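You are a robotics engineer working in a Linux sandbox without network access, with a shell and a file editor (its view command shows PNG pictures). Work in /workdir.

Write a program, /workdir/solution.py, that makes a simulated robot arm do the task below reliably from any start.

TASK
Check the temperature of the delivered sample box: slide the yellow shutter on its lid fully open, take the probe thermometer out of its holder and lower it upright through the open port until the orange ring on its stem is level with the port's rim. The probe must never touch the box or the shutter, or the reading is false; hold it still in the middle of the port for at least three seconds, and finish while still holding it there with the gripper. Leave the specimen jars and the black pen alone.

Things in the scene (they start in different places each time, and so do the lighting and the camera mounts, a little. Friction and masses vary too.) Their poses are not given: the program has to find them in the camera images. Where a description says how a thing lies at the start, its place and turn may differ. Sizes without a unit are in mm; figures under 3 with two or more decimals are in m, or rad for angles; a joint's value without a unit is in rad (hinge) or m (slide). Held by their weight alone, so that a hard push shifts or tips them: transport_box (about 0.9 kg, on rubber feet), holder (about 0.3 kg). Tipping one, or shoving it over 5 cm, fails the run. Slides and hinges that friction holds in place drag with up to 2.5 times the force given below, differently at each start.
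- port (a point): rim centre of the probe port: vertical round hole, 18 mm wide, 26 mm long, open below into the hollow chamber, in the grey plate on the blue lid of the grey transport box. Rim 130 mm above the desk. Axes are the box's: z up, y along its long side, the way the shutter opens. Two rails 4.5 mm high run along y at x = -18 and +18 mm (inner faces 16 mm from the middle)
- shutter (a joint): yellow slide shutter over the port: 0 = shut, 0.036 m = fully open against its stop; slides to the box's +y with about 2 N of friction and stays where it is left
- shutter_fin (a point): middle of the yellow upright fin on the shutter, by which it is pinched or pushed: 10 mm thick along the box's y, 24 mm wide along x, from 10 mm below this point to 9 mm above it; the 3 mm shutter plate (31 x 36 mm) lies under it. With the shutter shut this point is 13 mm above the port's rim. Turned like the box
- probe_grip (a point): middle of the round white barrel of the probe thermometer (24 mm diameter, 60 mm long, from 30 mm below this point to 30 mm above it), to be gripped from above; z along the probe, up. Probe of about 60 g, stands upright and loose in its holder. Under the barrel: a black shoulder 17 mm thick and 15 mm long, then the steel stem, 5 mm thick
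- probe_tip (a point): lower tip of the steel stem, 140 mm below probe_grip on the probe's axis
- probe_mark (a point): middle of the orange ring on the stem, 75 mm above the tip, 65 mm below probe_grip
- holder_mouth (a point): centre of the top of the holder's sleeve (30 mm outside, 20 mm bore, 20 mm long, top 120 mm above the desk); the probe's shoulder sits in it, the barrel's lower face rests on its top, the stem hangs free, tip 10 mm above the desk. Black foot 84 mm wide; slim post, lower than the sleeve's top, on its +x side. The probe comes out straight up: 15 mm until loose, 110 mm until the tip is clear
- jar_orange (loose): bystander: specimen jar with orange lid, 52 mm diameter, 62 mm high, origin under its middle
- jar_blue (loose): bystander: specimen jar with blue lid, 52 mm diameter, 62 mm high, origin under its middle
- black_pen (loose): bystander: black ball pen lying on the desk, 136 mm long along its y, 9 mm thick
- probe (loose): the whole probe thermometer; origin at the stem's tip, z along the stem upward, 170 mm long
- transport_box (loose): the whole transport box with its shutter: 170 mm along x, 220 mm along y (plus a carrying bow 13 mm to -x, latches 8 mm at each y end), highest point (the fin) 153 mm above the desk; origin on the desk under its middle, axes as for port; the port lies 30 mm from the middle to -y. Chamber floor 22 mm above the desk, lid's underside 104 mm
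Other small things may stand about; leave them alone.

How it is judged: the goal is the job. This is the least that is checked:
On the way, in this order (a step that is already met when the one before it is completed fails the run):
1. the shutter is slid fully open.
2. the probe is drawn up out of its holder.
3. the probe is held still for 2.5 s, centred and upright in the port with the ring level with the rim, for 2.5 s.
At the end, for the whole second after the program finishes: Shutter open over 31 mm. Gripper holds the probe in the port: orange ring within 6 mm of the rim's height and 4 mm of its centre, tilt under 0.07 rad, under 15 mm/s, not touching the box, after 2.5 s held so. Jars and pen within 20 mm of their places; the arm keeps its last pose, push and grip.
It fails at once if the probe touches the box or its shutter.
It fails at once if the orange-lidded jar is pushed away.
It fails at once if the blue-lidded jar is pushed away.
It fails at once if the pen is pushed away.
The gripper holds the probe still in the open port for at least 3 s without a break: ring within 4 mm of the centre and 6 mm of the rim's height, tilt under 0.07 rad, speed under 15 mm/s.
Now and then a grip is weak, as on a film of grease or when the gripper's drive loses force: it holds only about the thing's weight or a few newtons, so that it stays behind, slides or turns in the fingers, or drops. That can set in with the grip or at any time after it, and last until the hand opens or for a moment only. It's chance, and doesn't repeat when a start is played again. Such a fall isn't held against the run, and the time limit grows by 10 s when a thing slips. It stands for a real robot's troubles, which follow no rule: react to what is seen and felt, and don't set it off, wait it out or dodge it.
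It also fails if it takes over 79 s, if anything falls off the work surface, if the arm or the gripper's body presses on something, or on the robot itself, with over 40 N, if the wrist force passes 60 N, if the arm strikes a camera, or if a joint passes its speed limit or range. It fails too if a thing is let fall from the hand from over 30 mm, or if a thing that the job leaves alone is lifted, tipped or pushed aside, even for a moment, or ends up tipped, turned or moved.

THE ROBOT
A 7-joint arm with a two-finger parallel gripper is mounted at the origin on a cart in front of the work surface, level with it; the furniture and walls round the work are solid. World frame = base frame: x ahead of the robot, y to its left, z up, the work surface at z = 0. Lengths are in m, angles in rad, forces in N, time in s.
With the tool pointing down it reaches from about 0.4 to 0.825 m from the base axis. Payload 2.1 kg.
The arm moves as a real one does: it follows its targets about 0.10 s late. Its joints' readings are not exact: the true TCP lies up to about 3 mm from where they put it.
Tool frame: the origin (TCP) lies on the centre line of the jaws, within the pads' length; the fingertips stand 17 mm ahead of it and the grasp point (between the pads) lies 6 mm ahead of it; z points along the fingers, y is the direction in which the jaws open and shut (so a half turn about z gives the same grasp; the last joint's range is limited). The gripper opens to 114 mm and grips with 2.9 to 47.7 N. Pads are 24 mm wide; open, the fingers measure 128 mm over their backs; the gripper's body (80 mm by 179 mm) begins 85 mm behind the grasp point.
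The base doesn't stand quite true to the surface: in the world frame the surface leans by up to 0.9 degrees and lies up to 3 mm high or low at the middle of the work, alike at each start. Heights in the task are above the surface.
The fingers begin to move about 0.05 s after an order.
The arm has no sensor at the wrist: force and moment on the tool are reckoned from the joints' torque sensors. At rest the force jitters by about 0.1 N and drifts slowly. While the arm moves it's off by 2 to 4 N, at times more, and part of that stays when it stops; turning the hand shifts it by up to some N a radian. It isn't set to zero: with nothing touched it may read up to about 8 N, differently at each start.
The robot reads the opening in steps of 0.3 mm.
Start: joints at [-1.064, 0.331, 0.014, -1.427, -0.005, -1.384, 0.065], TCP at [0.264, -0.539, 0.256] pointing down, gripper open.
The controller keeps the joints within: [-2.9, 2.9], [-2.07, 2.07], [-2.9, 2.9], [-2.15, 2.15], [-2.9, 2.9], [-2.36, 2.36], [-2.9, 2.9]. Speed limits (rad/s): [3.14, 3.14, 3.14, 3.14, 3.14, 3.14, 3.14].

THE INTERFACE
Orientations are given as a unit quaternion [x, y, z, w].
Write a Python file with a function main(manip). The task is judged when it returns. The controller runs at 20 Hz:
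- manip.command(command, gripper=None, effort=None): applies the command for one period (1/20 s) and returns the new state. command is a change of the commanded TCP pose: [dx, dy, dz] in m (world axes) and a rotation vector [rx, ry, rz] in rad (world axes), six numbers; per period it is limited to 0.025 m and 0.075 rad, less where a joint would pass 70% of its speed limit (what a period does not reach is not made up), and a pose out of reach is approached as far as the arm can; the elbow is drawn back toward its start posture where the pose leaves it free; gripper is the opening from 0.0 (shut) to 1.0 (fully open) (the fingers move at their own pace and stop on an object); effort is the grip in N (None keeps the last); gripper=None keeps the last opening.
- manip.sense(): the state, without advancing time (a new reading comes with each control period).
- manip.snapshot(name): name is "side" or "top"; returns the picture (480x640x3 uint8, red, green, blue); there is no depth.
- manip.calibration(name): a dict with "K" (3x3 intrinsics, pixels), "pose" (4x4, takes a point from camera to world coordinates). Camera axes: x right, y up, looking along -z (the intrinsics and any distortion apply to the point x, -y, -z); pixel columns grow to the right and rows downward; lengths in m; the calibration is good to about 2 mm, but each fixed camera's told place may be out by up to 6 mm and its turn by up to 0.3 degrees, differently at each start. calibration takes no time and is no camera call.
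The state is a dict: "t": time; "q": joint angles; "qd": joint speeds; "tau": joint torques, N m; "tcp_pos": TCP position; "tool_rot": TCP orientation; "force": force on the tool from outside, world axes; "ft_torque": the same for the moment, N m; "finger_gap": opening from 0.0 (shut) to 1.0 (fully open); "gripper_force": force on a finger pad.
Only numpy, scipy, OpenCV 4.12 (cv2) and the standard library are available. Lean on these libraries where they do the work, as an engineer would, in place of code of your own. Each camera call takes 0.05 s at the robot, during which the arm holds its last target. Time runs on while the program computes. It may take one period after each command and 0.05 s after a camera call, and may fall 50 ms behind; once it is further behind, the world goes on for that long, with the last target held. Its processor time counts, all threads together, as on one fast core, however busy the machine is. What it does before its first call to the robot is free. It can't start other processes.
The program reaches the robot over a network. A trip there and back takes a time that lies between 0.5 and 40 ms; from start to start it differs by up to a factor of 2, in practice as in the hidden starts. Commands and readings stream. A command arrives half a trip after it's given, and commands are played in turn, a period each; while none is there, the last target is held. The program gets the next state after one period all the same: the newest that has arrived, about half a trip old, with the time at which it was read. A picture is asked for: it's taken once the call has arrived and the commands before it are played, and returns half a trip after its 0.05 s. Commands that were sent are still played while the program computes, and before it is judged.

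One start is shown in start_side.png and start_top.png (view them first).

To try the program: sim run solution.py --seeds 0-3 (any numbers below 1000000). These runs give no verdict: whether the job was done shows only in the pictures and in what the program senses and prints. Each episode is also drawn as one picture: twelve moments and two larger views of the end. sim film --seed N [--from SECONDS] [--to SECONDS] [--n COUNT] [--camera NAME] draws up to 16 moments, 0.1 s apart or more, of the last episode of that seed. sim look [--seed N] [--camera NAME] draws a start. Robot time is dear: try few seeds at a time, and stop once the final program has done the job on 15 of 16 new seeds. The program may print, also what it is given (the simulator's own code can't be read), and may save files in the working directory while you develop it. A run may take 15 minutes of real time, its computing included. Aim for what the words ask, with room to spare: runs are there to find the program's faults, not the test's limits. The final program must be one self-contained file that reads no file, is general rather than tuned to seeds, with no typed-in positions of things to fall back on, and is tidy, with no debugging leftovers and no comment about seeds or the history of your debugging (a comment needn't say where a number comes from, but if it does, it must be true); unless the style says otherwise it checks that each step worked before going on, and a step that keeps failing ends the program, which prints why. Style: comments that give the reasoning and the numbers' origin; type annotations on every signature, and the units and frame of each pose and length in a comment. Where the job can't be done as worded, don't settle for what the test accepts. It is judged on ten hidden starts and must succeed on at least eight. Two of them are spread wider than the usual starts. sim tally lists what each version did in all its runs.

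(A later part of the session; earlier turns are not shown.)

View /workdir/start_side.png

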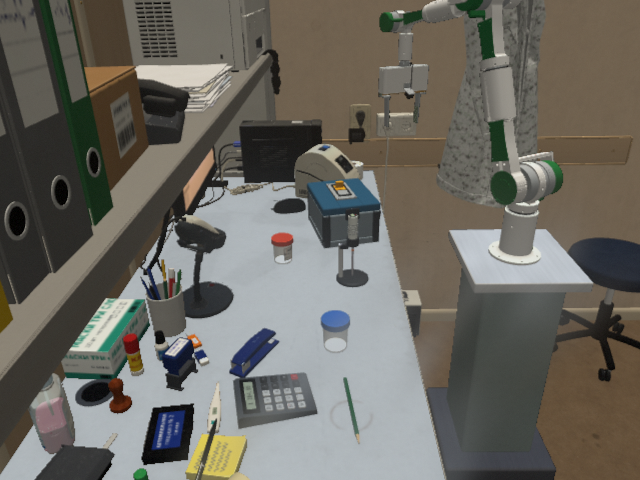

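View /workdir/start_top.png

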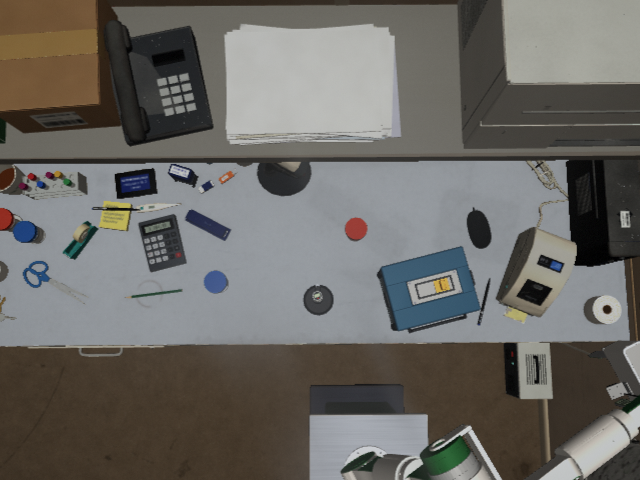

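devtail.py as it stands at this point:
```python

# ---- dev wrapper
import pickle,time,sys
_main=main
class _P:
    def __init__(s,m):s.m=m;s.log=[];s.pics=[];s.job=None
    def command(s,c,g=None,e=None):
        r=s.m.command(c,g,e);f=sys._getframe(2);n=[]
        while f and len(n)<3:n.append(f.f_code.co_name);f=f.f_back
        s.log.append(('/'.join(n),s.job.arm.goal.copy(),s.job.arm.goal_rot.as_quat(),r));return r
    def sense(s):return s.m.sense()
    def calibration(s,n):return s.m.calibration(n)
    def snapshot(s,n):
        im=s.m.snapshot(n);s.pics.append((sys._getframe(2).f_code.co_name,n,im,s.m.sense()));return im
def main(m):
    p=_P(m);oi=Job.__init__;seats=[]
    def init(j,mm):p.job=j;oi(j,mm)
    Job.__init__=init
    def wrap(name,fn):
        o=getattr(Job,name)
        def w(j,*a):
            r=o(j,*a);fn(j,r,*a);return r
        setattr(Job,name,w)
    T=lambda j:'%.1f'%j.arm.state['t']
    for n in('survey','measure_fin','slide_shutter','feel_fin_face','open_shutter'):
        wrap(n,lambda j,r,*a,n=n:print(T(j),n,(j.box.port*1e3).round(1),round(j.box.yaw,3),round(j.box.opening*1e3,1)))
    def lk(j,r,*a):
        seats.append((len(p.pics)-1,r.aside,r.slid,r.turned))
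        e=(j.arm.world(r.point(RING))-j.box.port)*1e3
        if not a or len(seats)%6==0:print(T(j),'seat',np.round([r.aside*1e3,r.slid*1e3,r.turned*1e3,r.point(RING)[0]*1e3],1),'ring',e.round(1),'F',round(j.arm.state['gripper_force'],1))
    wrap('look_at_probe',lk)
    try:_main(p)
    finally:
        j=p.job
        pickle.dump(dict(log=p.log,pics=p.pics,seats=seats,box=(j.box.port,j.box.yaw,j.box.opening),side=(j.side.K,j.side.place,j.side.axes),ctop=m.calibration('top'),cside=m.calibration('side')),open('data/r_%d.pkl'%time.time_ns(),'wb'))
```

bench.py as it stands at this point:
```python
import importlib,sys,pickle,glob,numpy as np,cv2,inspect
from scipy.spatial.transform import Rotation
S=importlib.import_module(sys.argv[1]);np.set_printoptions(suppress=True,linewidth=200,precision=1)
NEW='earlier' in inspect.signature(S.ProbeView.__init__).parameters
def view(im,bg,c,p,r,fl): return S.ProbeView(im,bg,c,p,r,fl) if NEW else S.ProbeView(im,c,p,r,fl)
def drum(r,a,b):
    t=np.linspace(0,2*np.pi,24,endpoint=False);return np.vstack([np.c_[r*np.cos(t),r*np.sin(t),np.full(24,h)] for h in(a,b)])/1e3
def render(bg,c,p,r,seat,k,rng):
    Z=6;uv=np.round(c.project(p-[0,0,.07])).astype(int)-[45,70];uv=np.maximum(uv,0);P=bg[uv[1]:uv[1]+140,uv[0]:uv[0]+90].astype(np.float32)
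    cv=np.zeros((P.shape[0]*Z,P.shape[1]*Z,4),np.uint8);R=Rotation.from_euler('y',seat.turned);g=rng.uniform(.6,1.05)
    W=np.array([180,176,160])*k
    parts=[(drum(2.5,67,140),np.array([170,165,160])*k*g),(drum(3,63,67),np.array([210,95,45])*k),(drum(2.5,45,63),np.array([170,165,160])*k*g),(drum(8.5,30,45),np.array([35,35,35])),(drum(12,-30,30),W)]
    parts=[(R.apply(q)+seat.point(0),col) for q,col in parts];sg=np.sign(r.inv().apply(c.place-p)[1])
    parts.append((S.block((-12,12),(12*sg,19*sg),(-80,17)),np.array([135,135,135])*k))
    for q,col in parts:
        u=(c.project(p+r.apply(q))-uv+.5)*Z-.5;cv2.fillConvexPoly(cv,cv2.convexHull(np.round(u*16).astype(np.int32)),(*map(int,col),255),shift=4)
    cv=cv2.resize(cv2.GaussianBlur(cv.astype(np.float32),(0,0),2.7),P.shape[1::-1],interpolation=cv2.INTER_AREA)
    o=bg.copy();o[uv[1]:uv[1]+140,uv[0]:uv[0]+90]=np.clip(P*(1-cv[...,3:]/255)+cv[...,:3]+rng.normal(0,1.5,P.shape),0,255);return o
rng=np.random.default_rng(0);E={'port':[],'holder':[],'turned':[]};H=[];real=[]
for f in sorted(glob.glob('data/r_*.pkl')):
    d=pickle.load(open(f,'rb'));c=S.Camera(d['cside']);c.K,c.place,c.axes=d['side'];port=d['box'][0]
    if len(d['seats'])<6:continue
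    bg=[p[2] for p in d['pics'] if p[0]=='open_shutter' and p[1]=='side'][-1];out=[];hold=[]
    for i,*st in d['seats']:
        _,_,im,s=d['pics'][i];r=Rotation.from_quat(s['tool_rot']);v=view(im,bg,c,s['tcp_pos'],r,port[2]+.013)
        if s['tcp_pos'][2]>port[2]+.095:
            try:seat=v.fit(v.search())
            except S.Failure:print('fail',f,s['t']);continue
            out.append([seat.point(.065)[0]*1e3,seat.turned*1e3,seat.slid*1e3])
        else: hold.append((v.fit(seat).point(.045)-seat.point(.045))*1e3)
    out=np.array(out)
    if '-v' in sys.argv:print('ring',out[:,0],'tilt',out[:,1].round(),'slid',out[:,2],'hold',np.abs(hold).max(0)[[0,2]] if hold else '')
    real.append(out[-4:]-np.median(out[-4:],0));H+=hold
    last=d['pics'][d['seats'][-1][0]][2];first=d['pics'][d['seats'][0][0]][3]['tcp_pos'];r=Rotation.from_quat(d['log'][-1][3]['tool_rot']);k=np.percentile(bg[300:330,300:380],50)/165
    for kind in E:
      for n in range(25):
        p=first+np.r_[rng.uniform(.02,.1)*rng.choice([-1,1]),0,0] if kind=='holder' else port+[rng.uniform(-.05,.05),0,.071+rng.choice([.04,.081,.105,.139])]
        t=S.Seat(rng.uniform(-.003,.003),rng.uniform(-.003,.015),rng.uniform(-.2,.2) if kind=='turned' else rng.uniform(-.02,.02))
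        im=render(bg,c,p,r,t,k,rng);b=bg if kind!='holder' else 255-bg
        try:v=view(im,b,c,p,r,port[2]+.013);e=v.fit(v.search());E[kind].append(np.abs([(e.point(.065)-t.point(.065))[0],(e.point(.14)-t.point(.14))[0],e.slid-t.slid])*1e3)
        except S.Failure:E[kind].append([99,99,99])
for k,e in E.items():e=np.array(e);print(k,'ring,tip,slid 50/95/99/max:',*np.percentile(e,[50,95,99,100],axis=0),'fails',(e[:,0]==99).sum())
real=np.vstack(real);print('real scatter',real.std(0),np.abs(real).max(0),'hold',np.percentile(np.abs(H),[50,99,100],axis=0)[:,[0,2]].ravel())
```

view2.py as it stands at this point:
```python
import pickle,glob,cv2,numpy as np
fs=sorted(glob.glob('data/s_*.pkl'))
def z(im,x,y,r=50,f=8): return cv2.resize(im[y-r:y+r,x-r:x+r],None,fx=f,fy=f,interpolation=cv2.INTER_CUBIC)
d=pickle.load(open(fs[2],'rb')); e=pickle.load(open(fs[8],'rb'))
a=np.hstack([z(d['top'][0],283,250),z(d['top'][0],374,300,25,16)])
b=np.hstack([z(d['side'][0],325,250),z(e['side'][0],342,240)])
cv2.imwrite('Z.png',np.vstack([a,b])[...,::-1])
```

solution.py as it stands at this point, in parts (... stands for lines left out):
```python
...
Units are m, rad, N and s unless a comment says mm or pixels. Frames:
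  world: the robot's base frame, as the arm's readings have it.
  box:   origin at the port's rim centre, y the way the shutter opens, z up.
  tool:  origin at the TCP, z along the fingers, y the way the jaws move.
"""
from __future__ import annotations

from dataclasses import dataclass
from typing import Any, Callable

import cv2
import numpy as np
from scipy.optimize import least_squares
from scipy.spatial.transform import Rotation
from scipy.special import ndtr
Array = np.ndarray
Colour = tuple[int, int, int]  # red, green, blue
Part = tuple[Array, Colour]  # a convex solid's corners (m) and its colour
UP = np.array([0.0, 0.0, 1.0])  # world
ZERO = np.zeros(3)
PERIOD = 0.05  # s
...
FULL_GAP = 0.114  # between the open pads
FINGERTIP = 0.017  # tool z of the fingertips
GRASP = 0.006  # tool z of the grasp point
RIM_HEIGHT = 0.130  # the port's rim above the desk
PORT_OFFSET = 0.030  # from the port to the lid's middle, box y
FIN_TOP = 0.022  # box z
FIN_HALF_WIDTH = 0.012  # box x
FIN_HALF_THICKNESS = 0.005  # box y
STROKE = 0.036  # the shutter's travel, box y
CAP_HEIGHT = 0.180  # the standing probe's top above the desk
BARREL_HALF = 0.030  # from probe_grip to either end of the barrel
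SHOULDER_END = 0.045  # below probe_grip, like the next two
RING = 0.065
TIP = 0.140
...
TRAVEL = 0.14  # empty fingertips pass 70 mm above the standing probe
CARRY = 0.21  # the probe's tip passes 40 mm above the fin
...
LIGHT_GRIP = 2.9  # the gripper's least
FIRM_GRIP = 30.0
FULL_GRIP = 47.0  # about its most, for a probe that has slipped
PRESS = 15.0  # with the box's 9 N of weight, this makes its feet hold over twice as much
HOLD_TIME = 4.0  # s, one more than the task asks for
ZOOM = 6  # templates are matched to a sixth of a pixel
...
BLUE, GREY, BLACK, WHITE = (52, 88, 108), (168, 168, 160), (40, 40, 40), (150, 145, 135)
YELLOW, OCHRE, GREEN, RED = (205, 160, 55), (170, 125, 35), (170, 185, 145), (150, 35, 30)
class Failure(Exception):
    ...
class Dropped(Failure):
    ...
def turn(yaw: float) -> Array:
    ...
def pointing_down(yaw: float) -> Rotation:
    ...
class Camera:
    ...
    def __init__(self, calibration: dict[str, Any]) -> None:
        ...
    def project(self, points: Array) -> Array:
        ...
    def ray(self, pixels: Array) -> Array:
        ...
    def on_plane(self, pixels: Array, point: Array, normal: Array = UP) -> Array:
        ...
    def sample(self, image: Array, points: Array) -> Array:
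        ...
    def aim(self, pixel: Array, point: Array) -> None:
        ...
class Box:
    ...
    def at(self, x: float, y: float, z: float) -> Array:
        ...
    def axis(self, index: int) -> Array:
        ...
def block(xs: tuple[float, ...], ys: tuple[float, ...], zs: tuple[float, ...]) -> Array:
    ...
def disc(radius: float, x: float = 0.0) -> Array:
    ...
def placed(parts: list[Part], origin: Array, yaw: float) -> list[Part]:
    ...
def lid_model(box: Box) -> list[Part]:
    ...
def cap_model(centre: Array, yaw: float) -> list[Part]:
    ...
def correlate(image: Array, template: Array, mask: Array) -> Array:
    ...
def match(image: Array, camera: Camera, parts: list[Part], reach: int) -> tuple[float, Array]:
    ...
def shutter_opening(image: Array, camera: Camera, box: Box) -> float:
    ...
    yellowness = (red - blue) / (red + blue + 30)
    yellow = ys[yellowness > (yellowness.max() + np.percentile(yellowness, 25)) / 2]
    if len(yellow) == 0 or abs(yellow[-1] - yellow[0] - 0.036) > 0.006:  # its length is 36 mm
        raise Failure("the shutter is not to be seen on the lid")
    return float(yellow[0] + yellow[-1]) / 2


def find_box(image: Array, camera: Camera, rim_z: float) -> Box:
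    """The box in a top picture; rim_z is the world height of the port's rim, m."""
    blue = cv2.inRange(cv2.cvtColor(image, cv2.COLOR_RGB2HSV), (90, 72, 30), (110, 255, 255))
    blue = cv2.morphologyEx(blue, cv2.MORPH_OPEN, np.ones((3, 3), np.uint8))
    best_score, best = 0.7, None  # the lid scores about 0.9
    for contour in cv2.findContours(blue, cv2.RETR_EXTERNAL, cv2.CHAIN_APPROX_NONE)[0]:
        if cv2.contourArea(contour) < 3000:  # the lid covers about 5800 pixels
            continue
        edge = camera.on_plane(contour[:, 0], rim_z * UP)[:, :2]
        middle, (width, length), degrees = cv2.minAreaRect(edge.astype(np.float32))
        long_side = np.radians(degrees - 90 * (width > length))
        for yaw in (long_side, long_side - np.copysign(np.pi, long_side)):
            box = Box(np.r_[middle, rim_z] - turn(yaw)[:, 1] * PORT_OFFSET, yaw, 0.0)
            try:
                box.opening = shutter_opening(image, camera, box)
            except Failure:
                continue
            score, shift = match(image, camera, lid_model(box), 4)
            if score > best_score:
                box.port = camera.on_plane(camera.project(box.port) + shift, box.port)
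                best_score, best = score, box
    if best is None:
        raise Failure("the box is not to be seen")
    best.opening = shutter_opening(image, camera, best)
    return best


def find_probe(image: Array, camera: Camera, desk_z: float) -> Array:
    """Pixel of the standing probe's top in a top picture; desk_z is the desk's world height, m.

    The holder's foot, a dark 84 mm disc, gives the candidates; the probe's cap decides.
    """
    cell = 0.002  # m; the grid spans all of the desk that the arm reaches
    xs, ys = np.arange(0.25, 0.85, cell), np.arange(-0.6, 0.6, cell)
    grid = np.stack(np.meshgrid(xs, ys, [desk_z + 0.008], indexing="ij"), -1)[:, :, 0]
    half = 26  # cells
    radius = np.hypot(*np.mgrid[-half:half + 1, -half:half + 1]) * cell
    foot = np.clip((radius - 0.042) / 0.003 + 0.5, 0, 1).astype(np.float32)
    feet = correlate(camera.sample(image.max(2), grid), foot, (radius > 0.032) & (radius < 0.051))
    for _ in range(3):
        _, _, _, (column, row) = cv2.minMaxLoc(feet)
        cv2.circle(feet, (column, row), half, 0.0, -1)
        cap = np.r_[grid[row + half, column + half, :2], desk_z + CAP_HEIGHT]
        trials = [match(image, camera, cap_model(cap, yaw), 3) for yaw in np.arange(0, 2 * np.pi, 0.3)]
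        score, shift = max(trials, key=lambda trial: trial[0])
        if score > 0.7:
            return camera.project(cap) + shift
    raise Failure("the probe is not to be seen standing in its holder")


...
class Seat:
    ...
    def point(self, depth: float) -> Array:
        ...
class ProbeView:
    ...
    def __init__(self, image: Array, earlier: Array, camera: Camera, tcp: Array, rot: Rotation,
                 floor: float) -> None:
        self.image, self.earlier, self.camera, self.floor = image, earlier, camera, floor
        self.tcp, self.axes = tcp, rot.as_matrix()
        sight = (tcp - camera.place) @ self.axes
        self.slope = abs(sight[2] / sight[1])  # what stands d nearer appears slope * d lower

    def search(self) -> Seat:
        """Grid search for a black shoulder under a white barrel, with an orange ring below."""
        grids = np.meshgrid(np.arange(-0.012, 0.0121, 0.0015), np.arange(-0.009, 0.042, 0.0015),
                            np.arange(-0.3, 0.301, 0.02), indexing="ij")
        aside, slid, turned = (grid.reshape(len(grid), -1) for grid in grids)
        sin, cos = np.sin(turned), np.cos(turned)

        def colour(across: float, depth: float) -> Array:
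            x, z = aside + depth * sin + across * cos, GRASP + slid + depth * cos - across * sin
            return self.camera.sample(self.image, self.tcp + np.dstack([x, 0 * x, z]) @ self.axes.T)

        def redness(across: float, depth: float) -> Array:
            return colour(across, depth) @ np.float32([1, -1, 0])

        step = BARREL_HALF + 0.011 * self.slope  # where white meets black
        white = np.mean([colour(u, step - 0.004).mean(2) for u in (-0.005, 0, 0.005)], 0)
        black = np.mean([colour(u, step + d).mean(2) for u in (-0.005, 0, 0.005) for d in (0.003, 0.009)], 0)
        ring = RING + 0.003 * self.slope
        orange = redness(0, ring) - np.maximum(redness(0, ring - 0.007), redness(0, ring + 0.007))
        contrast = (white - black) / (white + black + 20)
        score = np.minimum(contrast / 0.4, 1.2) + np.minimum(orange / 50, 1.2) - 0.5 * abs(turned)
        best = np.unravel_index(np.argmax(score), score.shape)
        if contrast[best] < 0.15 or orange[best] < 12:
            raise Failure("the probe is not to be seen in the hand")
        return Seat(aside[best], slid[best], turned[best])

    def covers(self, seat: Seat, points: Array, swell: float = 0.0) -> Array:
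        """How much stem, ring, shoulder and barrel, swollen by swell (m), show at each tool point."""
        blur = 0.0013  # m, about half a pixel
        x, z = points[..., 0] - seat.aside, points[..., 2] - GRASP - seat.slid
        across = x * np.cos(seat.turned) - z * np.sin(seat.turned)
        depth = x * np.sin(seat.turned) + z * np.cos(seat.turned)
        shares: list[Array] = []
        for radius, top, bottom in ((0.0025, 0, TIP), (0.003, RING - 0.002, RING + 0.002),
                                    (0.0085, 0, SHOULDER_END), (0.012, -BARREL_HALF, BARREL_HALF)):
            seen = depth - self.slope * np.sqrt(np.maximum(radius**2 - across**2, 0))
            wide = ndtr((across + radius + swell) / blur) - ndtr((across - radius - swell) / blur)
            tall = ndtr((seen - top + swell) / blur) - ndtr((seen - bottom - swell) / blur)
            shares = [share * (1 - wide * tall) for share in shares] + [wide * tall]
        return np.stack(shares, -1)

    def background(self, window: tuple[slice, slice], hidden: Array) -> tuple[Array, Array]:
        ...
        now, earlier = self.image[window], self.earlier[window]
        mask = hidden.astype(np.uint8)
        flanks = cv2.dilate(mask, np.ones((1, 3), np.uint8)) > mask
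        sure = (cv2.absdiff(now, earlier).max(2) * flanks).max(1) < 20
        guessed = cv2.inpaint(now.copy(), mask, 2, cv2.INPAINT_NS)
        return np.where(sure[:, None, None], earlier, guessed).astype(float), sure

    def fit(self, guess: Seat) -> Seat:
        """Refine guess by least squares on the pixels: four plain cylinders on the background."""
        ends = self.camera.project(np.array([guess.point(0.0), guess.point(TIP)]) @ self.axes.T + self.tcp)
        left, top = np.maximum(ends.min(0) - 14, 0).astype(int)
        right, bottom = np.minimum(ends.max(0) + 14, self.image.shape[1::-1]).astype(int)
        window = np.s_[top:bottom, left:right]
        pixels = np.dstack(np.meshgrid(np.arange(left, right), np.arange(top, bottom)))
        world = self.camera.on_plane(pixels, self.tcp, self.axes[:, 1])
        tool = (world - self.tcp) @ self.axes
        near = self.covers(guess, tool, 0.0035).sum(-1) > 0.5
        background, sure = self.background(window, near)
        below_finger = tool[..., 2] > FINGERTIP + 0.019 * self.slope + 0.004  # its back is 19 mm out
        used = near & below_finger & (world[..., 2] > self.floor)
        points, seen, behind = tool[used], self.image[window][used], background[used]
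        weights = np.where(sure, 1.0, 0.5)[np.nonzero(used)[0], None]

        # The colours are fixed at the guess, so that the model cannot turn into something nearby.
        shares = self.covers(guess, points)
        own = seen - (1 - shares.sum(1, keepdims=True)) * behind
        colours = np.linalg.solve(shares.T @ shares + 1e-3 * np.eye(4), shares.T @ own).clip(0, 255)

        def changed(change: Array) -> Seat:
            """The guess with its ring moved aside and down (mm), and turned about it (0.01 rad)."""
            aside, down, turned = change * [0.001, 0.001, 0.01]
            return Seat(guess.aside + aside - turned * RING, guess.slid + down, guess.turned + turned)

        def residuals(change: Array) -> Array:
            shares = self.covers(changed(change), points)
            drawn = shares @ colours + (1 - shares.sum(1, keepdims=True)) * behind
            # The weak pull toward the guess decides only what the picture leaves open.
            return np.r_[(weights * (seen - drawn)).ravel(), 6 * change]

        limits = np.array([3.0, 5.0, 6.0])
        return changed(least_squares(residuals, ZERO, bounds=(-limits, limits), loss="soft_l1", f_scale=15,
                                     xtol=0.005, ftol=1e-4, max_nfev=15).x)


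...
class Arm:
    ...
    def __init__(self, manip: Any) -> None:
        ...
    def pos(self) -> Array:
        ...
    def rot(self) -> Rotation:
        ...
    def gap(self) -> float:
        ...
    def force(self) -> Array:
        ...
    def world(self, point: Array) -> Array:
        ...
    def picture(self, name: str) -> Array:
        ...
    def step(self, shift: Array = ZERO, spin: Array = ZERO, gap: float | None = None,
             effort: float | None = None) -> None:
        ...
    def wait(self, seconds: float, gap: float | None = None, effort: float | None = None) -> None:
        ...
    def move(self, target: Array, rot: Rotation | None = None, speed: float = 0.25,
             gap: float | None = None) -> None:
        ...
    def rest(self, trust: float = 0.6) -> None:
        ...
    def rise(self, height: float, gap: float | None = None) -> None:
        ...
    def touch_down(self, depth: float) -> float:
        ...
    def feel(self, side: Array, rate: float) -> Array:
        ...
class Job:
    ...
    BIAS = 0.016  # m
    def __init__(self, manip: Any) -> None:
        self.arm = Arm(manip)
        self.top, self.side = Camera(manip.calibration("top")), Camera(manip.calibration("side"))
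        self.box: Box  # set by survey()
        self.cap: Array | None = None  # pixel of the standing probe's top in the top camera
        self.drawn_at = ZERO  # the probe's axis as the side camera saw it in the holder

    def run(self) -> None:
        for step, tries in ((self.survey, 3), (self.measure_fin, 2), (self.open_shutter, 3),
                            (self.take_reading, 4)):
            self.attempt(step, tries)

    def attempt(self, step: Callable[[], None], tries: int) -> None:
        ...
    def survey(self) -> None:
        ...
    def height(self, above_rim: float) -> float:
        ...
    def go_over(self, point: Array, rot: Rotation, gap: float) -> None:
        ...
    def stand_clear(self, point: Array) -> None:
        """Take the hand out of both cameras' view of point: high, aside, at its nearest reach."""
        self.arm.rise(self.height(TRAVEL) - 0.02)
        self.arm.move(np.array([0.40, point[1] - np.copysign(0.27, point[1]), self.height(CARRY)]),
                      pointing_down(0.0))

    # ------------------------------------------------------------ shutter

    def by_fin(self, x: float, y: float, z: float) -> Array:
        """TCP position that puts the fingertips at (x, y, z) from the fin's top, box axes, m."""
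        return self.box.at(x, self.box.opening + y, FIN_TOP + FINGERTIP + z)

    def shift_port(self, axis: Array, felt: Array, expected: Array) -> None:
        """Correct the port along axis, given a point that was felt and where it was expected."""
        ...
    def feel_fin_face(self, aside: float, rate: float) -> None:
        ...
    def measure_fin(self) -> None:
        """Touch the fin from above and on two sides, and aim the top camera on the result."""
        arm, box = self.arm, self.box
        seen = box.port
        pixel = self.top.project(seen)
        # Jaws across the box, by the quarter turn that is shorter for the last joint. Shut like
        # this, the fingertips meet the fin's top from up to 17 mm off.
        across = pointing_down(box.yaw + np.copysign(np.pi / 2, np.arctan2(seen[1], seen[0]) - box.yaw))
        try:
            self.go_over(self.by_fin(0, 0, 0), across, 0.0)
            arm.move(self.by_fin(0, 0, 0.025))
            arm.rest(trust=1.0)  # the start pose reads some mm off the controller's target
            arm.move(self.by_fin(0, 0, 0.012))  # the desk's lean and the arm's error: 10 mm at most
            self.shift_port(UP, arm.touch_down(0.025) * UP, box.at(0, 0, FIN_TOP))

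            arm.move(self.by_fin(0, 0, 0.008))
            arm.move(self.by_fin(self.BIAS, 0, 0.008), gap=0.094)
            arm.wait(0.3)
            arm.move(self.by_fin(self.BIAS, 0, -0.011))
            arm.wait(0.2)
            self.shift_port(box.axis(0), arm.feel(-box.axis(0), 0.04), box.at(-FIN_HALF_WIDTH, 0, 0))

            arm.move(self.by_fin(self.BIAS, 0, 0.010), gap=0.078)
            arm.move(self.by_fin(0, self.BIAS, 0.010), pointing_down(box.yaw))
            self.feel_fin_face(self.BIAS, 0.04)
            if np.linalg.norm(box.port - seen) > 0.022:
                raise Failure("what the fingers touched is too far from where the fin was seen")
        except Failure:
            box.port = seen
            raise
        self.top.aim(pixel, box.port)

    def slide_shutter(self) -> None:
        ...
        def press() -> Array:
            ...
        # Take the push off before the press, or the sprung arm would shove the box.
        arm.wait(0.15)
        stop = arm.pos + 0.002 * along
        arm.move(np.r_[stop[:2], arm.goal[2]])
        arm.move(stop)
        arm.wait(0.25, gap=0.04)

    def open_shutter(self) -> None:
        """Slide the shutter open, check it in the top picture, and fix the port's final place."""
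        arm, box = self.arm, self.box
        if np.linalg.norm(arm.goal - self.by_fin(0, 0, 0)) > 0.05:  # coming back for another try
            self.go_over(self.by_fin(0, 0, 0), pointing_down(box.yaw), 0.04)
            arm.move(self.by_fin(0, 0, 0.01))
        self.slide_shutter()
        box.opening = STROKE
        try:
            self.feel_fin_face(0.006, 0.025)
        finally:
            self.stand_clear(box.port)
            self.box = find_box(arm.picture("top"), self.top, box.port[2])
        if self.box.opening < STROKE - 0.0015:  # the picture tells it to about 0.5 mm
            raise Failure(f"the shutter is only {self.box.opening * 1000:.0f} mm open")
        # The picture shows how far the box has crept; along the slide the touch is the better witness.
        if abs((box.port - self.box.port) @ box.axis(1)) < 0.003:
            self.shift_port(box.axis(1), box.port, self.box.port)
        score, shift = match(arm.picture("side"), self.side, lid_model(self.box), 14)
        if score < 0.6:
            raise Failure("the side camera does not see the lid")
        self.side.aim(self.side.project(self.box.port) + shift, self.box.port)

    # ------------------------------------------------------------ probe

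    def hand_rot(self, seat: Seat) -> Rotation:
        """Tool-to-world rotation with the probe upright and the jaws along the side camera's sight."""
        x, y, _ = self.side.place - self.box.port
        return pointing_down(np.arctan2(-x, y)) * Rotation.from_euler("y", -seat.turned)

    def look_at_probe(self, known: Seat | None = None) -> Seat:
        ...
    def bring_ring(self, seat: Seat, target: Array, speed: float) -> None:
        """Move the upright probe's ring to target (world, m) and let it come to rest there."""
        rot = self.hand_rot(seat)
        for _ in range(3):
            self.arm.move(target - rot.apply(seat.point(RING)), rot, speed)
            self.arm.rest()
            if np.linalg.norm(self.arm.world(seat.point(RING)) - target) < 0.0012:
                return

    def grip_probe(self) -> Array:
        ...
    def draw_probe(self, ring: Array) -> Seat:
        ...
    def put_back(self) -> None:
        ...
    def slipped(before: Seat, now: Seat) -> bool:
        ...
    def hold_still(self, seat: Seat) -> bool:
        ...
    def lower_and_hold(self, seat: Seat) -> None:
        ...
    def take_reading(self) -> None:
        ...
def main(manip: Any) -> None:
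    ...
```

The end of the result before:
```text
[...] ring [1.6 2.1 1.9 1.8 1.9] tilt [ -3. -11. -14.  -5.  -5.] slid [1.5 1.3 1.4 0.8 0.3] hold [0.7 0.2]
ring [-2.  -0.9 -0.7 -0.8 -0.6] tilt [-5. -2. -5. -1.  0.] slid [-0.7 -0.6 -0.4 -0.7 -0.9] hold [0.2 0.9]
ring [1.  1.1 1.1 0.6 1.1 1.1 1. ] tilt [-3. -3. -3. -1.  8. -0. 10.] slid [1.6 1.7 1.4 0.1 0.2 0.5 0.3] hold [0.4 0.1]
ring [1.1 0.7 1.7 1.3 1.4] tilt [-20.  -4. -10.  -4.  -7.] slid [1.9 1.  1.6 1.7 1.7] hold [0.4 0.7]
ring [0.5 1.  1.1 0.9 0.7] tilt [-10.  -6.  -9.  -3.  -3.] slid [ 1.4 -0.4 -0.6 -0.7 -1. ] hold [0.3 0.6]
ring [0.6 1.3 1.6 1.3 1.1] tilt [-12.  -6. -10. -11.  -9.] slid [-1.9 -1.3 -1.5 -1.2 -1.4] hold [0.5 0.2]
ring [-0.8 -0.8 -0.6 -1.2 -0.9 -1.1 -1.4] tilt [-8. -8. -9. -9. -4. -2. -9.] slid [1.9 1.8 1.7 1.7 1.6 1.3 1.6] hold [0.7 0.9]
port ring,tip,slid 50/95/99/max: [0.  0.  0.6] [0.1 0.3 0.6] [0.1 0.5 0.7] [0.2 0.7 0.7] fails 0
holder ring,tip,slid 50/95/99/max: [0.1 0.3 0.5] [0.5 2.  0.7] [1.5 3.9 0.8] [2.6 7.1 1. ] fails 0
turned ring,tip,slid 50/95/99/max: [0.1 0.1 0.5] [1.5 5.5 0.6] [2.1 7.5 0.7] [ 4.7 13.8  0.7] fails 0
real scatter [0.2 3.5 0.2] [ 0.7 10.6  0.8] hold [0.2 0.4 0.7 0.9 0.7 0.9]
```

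```bash
cd /workdir; python3 - <<'E'
s=open('solution.py').read()
s=s.replace('''        # The colours are fixed at the guess, so that the model cannot turn into something nearby.
        shares = self.covers(guess, points)
        own = seen - (1 - shares.sum(1, keepdims=True)) * behind
''','''        # The colours are read off near the ring and above, where the guess is best, and then
        # kept, so that the model cannot turn into something that stands behind the probe.
        upper = points[:, 2] < guess.point(RING + 0.02)[2]
        shares = self.covers(guess, points[upper])
        own = seen[upper] - (1 - shares.sum(1, keepdims=True)) * behind[upper]
''')
s=s.replace('''    def fit(self, guess: Seat) -> Seat:
        """Refine guess by least squares on the pixels: four plain cylinders on the background."""
''','''    def fit(self, guess: Seat) -> Seat:
        """Refine guess in three rounds, each of which sees the colours and background better."""
        return self.refine(self.refine(self.refine(guess)))

    def refine(self, guess: Seat) -> Seat:
        """Least squares on the pixels near guess: four plain cylinders on the background."""
''')
open('solution.py','w').write(s)
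E
python3 bench.py solution -v
```

```text
ring [-0.5 -1.2 -1.  -1.5 -1. ] tilt [ -7.   2.  -4. -16.  -4.] slid [2.4 2.6 2.6 2.3 2.8] hold [0.5 0.7]
ring [-0.9 -0.2 -0.   0.1  0.1] tilt [ -6. -10.  -8.  -7. -11.] slid [-1.2 -0.5 -0.4 -0.7 -0.8] hold [0.4 0.5]
ring [2.  2.1 1.8 1.6 1.4] tilt [ 10. -11. -11.  -9. -12.] slid [-1.2  5.6  6.   5.3  5.1] hold [0.4 0.3]
ring [-0.2 -0.4 -0.1  0.   0.2] tilt [-4.  4.  7.  5. -6.] slid [1.1 1.7 1.5 1.7 1.6] hold [0.2 0.5]
ring [1.6 2.1 1.9 1.8 1.9] tilt [ -3. -11. -14.  -5.  -5.] slid [1.5 1.3 1.4 0.9 0.3] hold [0.7 0.2]
ring [-2.1 -0.9 -0.7 -0.8 -0.6] tilt [-7. -2. -2. -1.  0.] slid [-0.7 -0.6 -0.4 -0.7 -0.9] hold [0.2 1. ]
ring [1.  1.1 1.1 0.6 1.1 1.1 1. ] tilt [-3. -3. -3. -1.  8. -1. 11.] slid [1.6 1.7 1.4 0.2 0.2 0.5 0.3] hold [0.5 0.1]
ring [1.1 0.7 1.7 1.3 1.4] tilt [-20.  -4. -10.  -4.  -7.] slid [1.9 1.  1.6 1.7 1.7] hold [0.4 0.8]
ring [0.5 1.  1.1 0.9 0.7] tilt [-11.  -6.  -9.  -3.  -3.] slid [ 1.4 -0.4 -0.6 -0.7 -1. ] hold [0.3 0.6]
ring [0.6 1.3 1.6 1.3 1.1] tilt [-12.  -6. -10. -11.  -9.] slid [-1.9 -1.3 -1.5 -1.2 -1.4] hold [0.5 0.2]
ring [-0.8 -0.8 -0.6 -1.2 -0.9 -1.1 -1.4] tilt [ -6.  -6.  -8.  -9.  -4.  -2. -10.] slid [1.9 1.9 1.7 1.7 1.6 1.3 1.6] hold [0.7 0.9]
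port ring,tip,slid 50/95/99/max: [0.  0.  0.6] [0.1 0.3 0.6] [0.1 0.5 0.7] [0.2 0.7 0.7] fails 0
holder ring,tip,slid 50/95/99/max: [0.1 0.3 0.6] [0.6 2.  0.7] [1.7 4.8 0.8] [ 3.8 11.   1. ] fails 0
turned ring,tip,slid 50/95/99/max: [0.  0.1 0.5] [0.2 0.6 0.6] [0.2 1.3 0.7] [0.7 2.  0.7] fails 0
real scatter [0.2 3.8 0.2] [ 0.7 12.   0.8] hold [0.2 0.4 0.7 0.9 0.7 1. ]
```

```bash
cd /workdir; python3 - <<'E'
s=open('solution.py').read()
def rep(a,b):
    global s
    assert s.count(a)==1,a
    s=s.replace(a,b)
def between(a,b,new):
    global s
    i=s.index(a);j=s.index(b,i);s=s[:i]+new+s[j:]
between('    def search(self)','    def covers(self','''    def cues(self, aside: Array, slid: Array, turned: Array) -> tuple[Array, Array]:
        """For a grid of seats: the white barrel's contrast with the shoulder, and the ring's redness."""
        sin, cos = np.sin(turned), np.cos(turned)

        def colour(across: float, depth: float) -> Array:
            x, z = aside + depth * sin + across * cos, GRASP + slid + depth * cos - across * sin
            return self.camera.sample(self.image, self.tcp + np.dstack([x, 0 * x, z]) @ self.axes.T)

        def grey(depth: float) -> Array:
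            return np.mean([colour(across, depth).mean(2) for across in (-0.005, 0, 0.005)], 0)

        def red(depth: float) -> Array:
            return colour(0, depth) @ np.float32([1, -1, 0])

        edge, ring = BARREL_HALF + 0.011 * self.slope, RING + 0.003 * self.slope  # their near sides
        white, black = grey(edge - 0.004), (grey(edge + 0.003) + grey(edge + 0.009)) / 2
        redness = red(ring) - np.maximum(red(ring - 0.007), red(ring + 0.007))
        return (white - black) / (white + black + 20), redness

    def search(self) -> Seat:
        """The best of all seats that the pads could hold, to about 1.5 mm."""
        grids = np.meshgrid(np.arange(-0.012, 0.0121, 0.0015), np.arange(-0.009, 0.042, 0.0015),
                            np.arange(-0.3, 0.301, 0.02), indexing="ij")
        aside, slid, turned = (grid.reshape(len(grid), -1) for grid in grids)
        contrast, redness = self.cues(aside, slid, turned)
        # Each cue is capped near its usual size, so that neither wins alone.
        score = np.minimum(contrast / 0.4, 1.2) + np.minimum(redness / 50, 1.2) - 0.5 * abs(turned)
        best = np.unravel_index(np.argmax(score), score.shape)
        if contrast[best] < 0.15 or redness[best] < 12:
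            raise Failure("the probe is not to be seen in the hand")
        return Seat(aside[best], slid[best], turned[best])

    def follow(self, known: Seat) -> Seat:
        """The known seat, slid to where the barrel now ends; for when the fin hides the ring."""
        slid = known.slid + np.arange(-0.004, 0.025, 0.001)[None]
        contrast, _ = self.cues(np.full_like(slid, known.aside), slid, np.full_like(slid, known.turned))
        return Seat(known.aside, slid[0, np.argmax(contrast)], known.turned)

''')
between('def find_box(','def find_probe(','''def blue_rectangles(image: Array, camera: Camera, z: float) -> Iterator[tuple[Array, float]]:
    """Lid-sized blue patches at the world height z (m): middle (world, m) and yaw (rad), both ways round."""
    hsv = cv2.cvtColor(image, cv2.COLOR_RGB2HSV)
    wider_than_a_jar = cv2.getStructuringElement(cv2.MORPH_ELLIPSE, (27, 27))
    for saturation in (72, 50, 95):  # the usual light, glare on the lid, a bluish desk
        blue = cv2.inRange(hsv, (88, saturation, 25), (110, 255, 255))
        blue = cv2.morphologyEx(blue, cv2.MORPH_OPEN, np.ones((3, 3), np.uint8))
        cv2.drawContours(blue, cv2.findContours(blue, cv2.RETR_EXTERNAL, cv2.CHAIN_APPROX_NONE)[0], -1, 255, -1)
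        blue = cv2.morphologyEx(blue, cv2.MORPH_OPEN, wider_than_a_jar)
        for contour in cv2.findContours(blue, cv2.RETR_EXTERNAL, cv2.CHAIN_APPROX_NONE)[0]:
            edge = camera.on_plane(contour[:, 0], z * UP)[:, :2]
            middle, (width, length), degrees = cv2.minAreaRect(edge.astype(np.float32))
            if np.allclose(sorted((width, length)), (0.170, 0.220), atol=0.02):
                yaw = np.radians(degrees - 90 * (width > length))
                yield np.r_[middle, z], yaw
                yield np.r_[middle, z], yaw + np.pi


def find_box(image: Array, camera: Camera, rim_z: float) -> Box:
    """The box in a top picture; rim_z is the world height of the port's rim, m."""
    for middle, yaw in blue_rectangles(image, camera, rim_z):
        box = Box(middle - turn(yaw)[:, 1] * PORT_OFFSET, yaw, 0.0)
        try:
            box.opening = shutter_opening(image, camera, box)
        except Failure:
            continue
        score, shift = match(image, camera, lid_model(box), 4)
        if score > 0.75:  # the lid scores about 0.93
            box.port = camera.on_plane(camera.project(box.port) + shift, box.port)
            box.opening = shutter_opening(image, camera, box)
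            return box
    raise Failure("the box is not to be seen")


''')
rep('from typing import Any, Callable','from typing import Any, Callable, Iterator')
rep('''        # Jaws across the box, by the quarter turn that is shorter for the last joint. Shut like
        # this, the fingertips meet the fin's top from up to 17 mm off.
        across = pointing_down(box.yaw + np.copysign(np.pi / 2, np.arctan2(seen[1], seen[0]) - box.yaw))
        try:
            self.go_over(self.by_fin(0, 0, 0), across, 0.0)
''','''        try:
            # Shut, with the jaws across the box, the fingertips meet the fin from up to 17 mm off.
            self.go_over(self.by_fin(0, 0, 0), self.over_box(np.pi / 2), 0.0)
''')
rep('arm.move(self.by_fin(0, self.BIAS, 0.010), pointing_down(box.yaw))','arm.move(self.by_fin(0, self.BIAS, 0.010), self.over_box(0.0))')
rep('self.go_over(self.by_fin(0, 0, 0), pointing_down(box.yaw), 0.04)','self.go_over(self.by_fin(0, 0, 0), self.over_box(0.0), 0.04)')
rep('''    def by_fin(self''','''    def over_box(self, yaw: float) -> Rotation:
        """Tool-to-world rotation with the jaws turned by yaw (rad) from box y.

        Of the two such grasps, this is the one that keeps the last joint near its middle.
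        """
        bearing = np.arctan2(self.box.port[1], self.box.port[0])
        return pointing_down(bearing + (self.box.yaw + yaw - bearing + np.pi / 2) % np.pi - np.pi / 2)

    def by_fin(self''')
rep('''        score, shift = match(arm.picture("side"), self.side, lid_model(self.box), 14)
''','''        self.backdrop = arm.picture("side")
        score, shift = match(self.backdrop, self.side, lid_model(self.box), 14)
''')
between('        self.box: Box  # set by','    def run(self)','''        self.box: Box  # set by survey()
        self.backdrop: Array  # side picture of the open box, set by open_shutter()
        self.cap: Array | None = None  # pixel of the standing probe's top in the top camera
        self.home = ZERO  # the ring's place when the probe stands in its holder
        self.seat = Seat()  # as last measured

''')
i=s.index('    def hand_rot(self');j=s.index('def main(')
s=s[:i]+'''    def hand_rot(self) -> Rotation:
        """Tool-to-world rotation with the probe upright and the jaws along the side camera's sight."""
        x, y, _ = self.side.place - self.box.port
        return pointing_down(np.arctan2(-x, y)) * Rotation.from_euler("y", -self.seat.turned)

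    def ring(self) -> Array:
        """Where the held probe's ring is, world, m."""
        return self.arm.world(self.seat.point(RING))

    def look_at_probe(self, ring_hidden: bool = False) -> Seat:
        """Measure the seat in a new side picture; the arm must be at rest."""
        image = self.arm.picture("side")
        floor = self.height(0.013)  # the fin hides up to 11 mm above the rim
        view = ProbeView(image, self.backdrop, self.side, self.arm.pos, self.arm.rot, floor)
        return view.fit(view.follow(self.seat) if ring_hidden else view.search())

    def has_slipped(self, now: Seat, scatter: float = 0.0018) -> bool:
        """Whether the shoulder has left its seat by more than scatter (m); pictures differ by 1 mm."""
        return bool(np.linalg.norm(now.point(SHOULDER_END) - self.seat.point(SHOULDER_END)) > scatter)

    def bring_ring(self, target: Array, speed: float) -> None:
        """Move the upright probe's ring to target (world, m) at speed (m/s), and come to rest there."""
        rot = self.hand_rot()
        for _ in range(3):
            self.arm.move(target - rot.apply(self.seat.point(RING)), rot, speed)
            self.arm.rest()
            if np.linalg.norm(self.ring() - target) < 0.0012:
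                return

    def grip_probe(self) -> None:
        """Grip the probe that stands in its holder."""
        arm, desk_z = self.arm, self.height(-RIM_HEIGHT)
        if self.cap is None:
            self.stand_clear(self.home)
            self.cap = find_probe(arm.picture("top"), self.top, desk_z)
        self.home = self.top.on_plane(self.cap, (desk_z + CAP_HEIGHT) * UP) - (BARREL_HALF + RING) * UP
        self.cap, self.seat = None, Seat()  # once touched, the probe has to be found anew
        self.go_over(self.home, self.hand_rot(), 0.06)
        self.bring_ring(self.home, 0.12)
        for gap in np.arange(0.036, 0.02, -0.002):  # gently at first: 1 N on the barrel rocks the holder
            arm.step(gap=gap, effort=LIGHT_GRIP)
        arm.wait(0.3, gap=0.0, effort=FIRM_GRIP)
        if abs(arm.gap - 0.024) > 0.003:
            arm.wait(0.4, gap=0.06)
            raise Failure("the fingers did not close on the barrel")
        arm.carrying = True

    def draw_probe(self) -> None:
        """Lift the probe out, proving the grip while the sleeve can still catch it."""
        arm = self.arm
        arm.move(arm.goal + 0.085 * UP, speed=0.06)  # the tip is clear only after 110 mm
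        arm.wait(0.25)
        self.seat = self.look_at_probe()
        if self.seat.slid > 0.008 or abs(self.seat.turned) > 0.07:
            raise Failure("the probe slipped while it was drawn")
        self.home = np.r_[self.ring()[:2], self.home[2]]  # as the side camera has it, for putting back
        if arm.state["gripper_force"] < FIRM_GRIP / 2:
            raise Failure("the gripper has lost its force")
        arm.rise(self.height(CARRY))

    def put_back(self) -> None:
        """Stand the probe in its holder again and let go, so that it can be gripped anew."""
        arm = self.arm
        if np.linalg.norm((arm.goal - self.home)[:2]) > 0.03:
            arm.rise(self.height(CARRY + 0.02))  # a slid probe hangs lower
            arm.move(np.r_[self.home[:2], arm.goal[2]], speed=0.15)
            arm.wait(0.25)
            with suppress(Failure):  # if it can't be seen, the last seat is the best there is
                self.seat = self.look_at_probe()
            self.bring_ring(self.home + 0.125 * UP, 0.08)  # tip 15 mm above the sleeve
        self.bring_ring(self.home + 0.02 * UP, 0.06)  # shoulder 5 mm above it
        unloaded = arm.force[2]
        while self.ring()[2] > self.home[2] and arm.force[2] - unloaded < 5:
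            arm.step(-0.015 * PERIOD * UP)
        arm.carrying = False
        arm.wait(0.4, gap=0.06)

    def hold_still(self) -> bool:
        """Watch the ring stay at the port for HOLD_TIME; False as soon as the probe slips."""
        arm = self.arm
        since = arrived = arm.state["t"]
        while arm.state["t"] - since < HOLD_TIME:
            before, then = self.ring(), arm.state["t"]
            arm.wait(0.1)
            if self.has_slipped(self.look_at_probe(ring_hidden=True)):
                return False
            # Half of what the task allows in place, two thirds of it in speed.
            moving = np.linalg.norm(self.ring() - before) > 0.01 * (arm.state["t"] - then)
            astray = np.linalg.norm(self.ring() - self.box.port) > 0.002
            if astray:
                self.bring_ring(self.box.port, 0.005)
            if astray or moving:
                since = arm.state["t"]
            if since - arrived > 3 * HOLD_TIME:
                raise Failure("the arm does not come to rest")
        return True

    def lower_and_hold(self) -> None:
        """Carry the probe over the port, lower it in stages with a look before each, and hold it."""
        arm = self.arm
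        arm.move(np.r_[self.box.port[:2], arm.goal[2]], speed=0.15)
        arm.wait(0.2)
        # The ring's heights above the rim, m: the tip 30 mm above it, the tip 6 mm above it,
        # the lowest at which ring and stem are in plain view, and the goal.
        stages = (0.105, 0.081, 0.040, 0.0)
        stage, slips = 0, 0
        while True:
            seen = self.look_at_probe()
            # The first look is compared with one at the holder, where the camera is less true.
            if self.has_slipped(seen) if stage else self.has_slipped(seen, 0.004):
                print(f"{arm.state['t']:.1f} s: the probe has moved in the fingers")
                arm.step(effort=FULL_GRIP)
                stage, slips = max(stage - 1, 0), slips + 1  # repeat the last stage with the new seat
            self.seat = seen
            # Slid by 20 mm, the probe has lost half of its hold between the pads.
            if slips > 4 or seen.slid > 0.02 or abs(seen.turned) > 0.25:
                raise Failure("the grip on the probe is weak")
            self.bring_ring(self.box.port + stages[stage] * UP, 0.025 if stage else 0.06)
            if stages[stage] > 0:
                stage += 1
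            elif self.hold_still():
                return
            else:  # back up to where the ring can be seen
                slips += 1
                arm.step(effort=FULL_GRIP)
                arm.move(arm.goal + stages[-2] * UP, speed=0.04)
                arm.wait(0.25)

    def take_reading(self) -> None:
        """Grip, draw, lower and hold; a failure leaves the hand empty for the next try."""
        self.grip_probe()
        try:
            self.draw_probe()
            self.lower_and_hold()
        except Dropped:
            self.arm.wait(0.3, gap=0.06)
            raise
        except Failure:
            self.put_back()
            raise


'''+s[j:]
rep('from dataclasses import','from contextlib import suppress\nfrom dataclasses import')
rep('    for _ in range(3):\n        _, _, _, (column','    for _ in range(4):\n        _, _, _, (column')
open('solution.py','w').write(s)
t=open('devtail.py').read()
t=t.replace("def w(j,*a):\n            r=o(j,*a);fn(j,r,*a)","def w(j,*a,**k):\n            r=o(j,*a,**k);fn(j,r,*a,*k)")
open('devtail.py','w').write(t)
E
cat > v5.py <<'E'
import sys;sys.argv=['','solution']
src=open('bench.py').read();exec(src[:src.index('rng=np.random')])
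import solution,time
from solution import *
rng=np.random.default_rng(1)
# top-view robustness under altered light, and cap scores of distractors
om=solution.match;sc=[]
def m2(*a):
    r=om(*a);sc.append(r[0]);return r
for f in sorted(glob.glob('data/s_*.pkl')):
    d=pickle.load(open(f,'rb'));top=Camera(d['ctop']);im=d['top'][0];b=find_box(im,top,.13);p=find_probe(im,top,0);o=[]
    for g,h in (([.55]*3,0),([1.4]*3,0),([1.15,1,.8],0),([.85,1,1.15],0),([.9,1.12,.9],0),([.8]*3,45)):
        j=np.clip(im*np.array(g)+h,0,255).astype(np.uint8)
        try:c=find_box(j,top,.13);q=find_probe(j,top,0);o.append('%.1f/%.1f/%.0f/%.1f'%(np.linalg.norm(c.port-b.port)*1e3,(c.opening-b.opening)*1e3,(c.yaw-b.yaw)*1e3,np.linalg.norm(q-p)))
        except Failure as e:o.append('FAIL '+str(e)[4:9])
    j=im.copy();cv2.circle(j,np.round(p).astype(int).tolist(),8,(40,40,40),-1);solution.match=m2;sc.clear()
    try:find_probe(j,top,0);r='FALSE'
    except Failure:r='none'
    solution.match=om;print('%.3f'%b.yaw,o,r,'%.2f'%max(sc))
# hold: real scatter, synthetic slides, and finger offset as a check of side camera against touch
for f in sorted(glob.glob('data/r_*.pkl')):
    d=pickle.load(open(f,'rb'));c=Camera(d['cside']);c.K,c.place,c.axes=d['side'];port=d['box'][0]
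    bg=[p[2] for p in d['pics'] if p[0]=='open_shutter' and p[1]=='side'][-1];h=[];fo=[]
    for i,*st in d['seats']:
        _,_,im,s=d['pics'][i];r=Rotation.from_quat(s['tool_rot']);p=s['tcp_pos'];t=time.process_time();v=ProbeView(im,bg,c,p,r,port[2]+.013)
        if p[2]>port[2]+.095:
            seat=v.fit(v.search())
            if np.linalg.norm((p-port)[:2])<.02:
                xs=np.arange(-.022,.0221,.00025);sg=np.sign(r.inv().apply(c.place-p)[1]);g=np.array([[p+r.apply([x,.017*sg,z]) for x in xs] for z in np.arange(-.05,-.025,.002)])
                a=c.sample(im,g);B=c.sample(bg,g);F=a[:,len(xs)//2][:,None];w=((F-B)**2).sum(2);al=(((a-B)*(F-B)).sum(2)).sum(0)/w.sum(0);fo.append((al*xs).sum()/al.sum()*1e3)
        else:h.append(np.linalg.norm(v.fit(v.follow(seat)).point(.045)-seat.point(.045))*1e3);dt=time.process_time()-t
    k=np.percentile(bg[300:330,300:380],50)/165;o=[]
    for dz in(0,.003,.008,.014,.019):
        v=ProbeView(render(bg,c,p,r,Seat(seat.aside,seat.slid+dz,seat.turned),k,rng),bg,c,p,r,port[2]+.013);o.append((v.fit(v.follow(seat)).slid-seat.slid)*1e3)
    print('hold max %.1f'%max(h),np.array(o),'finger',np.array(fo),'%.3f s'%dt)
E
python3 v5.py
```

```text
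-0.390 ['0.0/0.0/0/0.0', '0.2/0.0/0/0.0', 'FAIL box i', '0.1/0.0/0/0.0', '0.3/-0.5/-2/0.0', '0.5/-0.5/-2/0.0'] none 0.57
0.356 ['0.2/0.0/0/0.0', '0.0/0.0/0/0.0', 'FAIL box i', '0.3/0.0/7/0.0', 'FAIL box i', '0.1/0.0/-2/0.0'] none 0.48
-0.330 ['0.4/0.0/3/0.0', '0.4/0.3/-0/0.0', 'FAIL box i', '0.2/0.0/-1/0.0', '0.4/0.0/2/0.0', '0.3/0.0/4/0.0'] none 0.48
-0.177 ['0.2/0.0/3/0.0', '0.1/0.0/0/0.0', 'FAIL box i', '0.2/0.3/4/0.0', 'FAIL box i', '0.2/-0.3/3/0.0'] none 0.52
0.072 ['0.2/0.0/-4/0.0', '0.0/0.0/0/0.0', 'FAIL box i', '0.2/0.0/-11/0.0', '0.3/0.0/-4/0.0', '0.1/0.0/-4/0.0'] none 0.62
-0.337 ['0.0/0.0/-6/0.0', '0.3/0.0/-2/0.0', 'FAIL box i', '0.2/0.3/-4/0.0', '0.6/-0.3/14/0.0', '0.2/0.0/-1/0.0'] none 0.63
-0.096 ['0.0/0.0/-3/0.0', '0.2/-0.3/0/0.0', 'FAIL box i', '0.2/0.0/-3/0.0', '0.1/-0.3/0/0.0', '0.4/-0.3/3/0.0'] none 0.61
0.220 ['0.3/0.3/1/0.0', '0.1/0.0/1/0.0', 'FAIL box i', '0.2/-0.3/1/0.0', '0.3/-0.3/-0/0.0', '0.3/0.0/-0/0.0'] none 0.50
-0.211 ['0.0/0.0/0/0.0', '0.1/0.0/0/0.0', 'FAIL box i', '0.3/0.0/0/0.0', '0.2/0.0/0/0.0', '0.2/-0.3/-4/0.0'] none 0.55
0.229 ['0.1/0.5/1/0.0', '0.0/0.0/-1/0.0', 'FAIL box i', '0.1/0.0/1/0.0', 'FAIL box i', '0.2/0.5/2/0.0'] none 0.49
-0.278 ['0.1/0.0/-4/0.0', '0.1/0.0/-5/0.0', 'FAIL box i', '0.5/0.0/-6/0.0', 'FAIL box i', '0.4/0.3/-6/0.0'] none 0.52
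-0.376 ['0.1/0.0/1/0.0', '0.3/-0.5/2/0.0', '0.5/-0.5/-1/0.0', '0.3/-0.3/3/0.0', '0.1/0.0/2/0.0', '0.4/-0.5/-1/0.0'] none 0.54
hold max 0.9 [ 0.4  3.5  8.8 15.2 20.1] finger [ 2.8  0.4 -0.   0.6] 0.012 s
hold max 0.5 [ 0.6  3.6  8.7 14.9 19.5] finger [-0.7  0.7 -0.5  0.1] 0.014 s
hold max 0.5 [ 0.6  3.6  8.7 14.6 19.7] finger [2.8 1.7 1.3 2.3] 0.013 s
hold max 0.5 [ 0.5  3.7  8.4 14.3 19.3] finger [-0.6 -1.3  3.2  1.5] 0.013 s
hold max 0.7 [ 0.6  3.7  8.7 14.8 21. ] finger [ 1.5  1.4  1.  -0.7] 0.013 s
hold max 1.0 [ 0.6  3.6  8.7 14.8 21.4] finger [-0.9 -0.8 -0.5 -0.5] 0.011 s
hold max 0.5 [ 0.5  3.7  8.4 14.5 19.4] finger [ 0.2 -0.5  0.1 -0.2] 0.013 s
hold max 0.8 [ 0.6  3.6  8.6 15.2 20.9] finger [-0.6  1.1  0.6  0.3] 0.014 s
hold max 0.7 [ 0.6  3.7  8.7 14.8 21.2] finger [0.4 0.6 0.1 0.6] 0.015 s
hold max 0.5 [ 0.5  3.5  8.6 14.6 19.5] finger [0.1 1.1 1.  0.6] 0.016 s
hold max 1.2 [ 0.6  3.7  8.4 14.5 19.4] finger [2.9 0.2 0.5 0.8] 0.018 s
```

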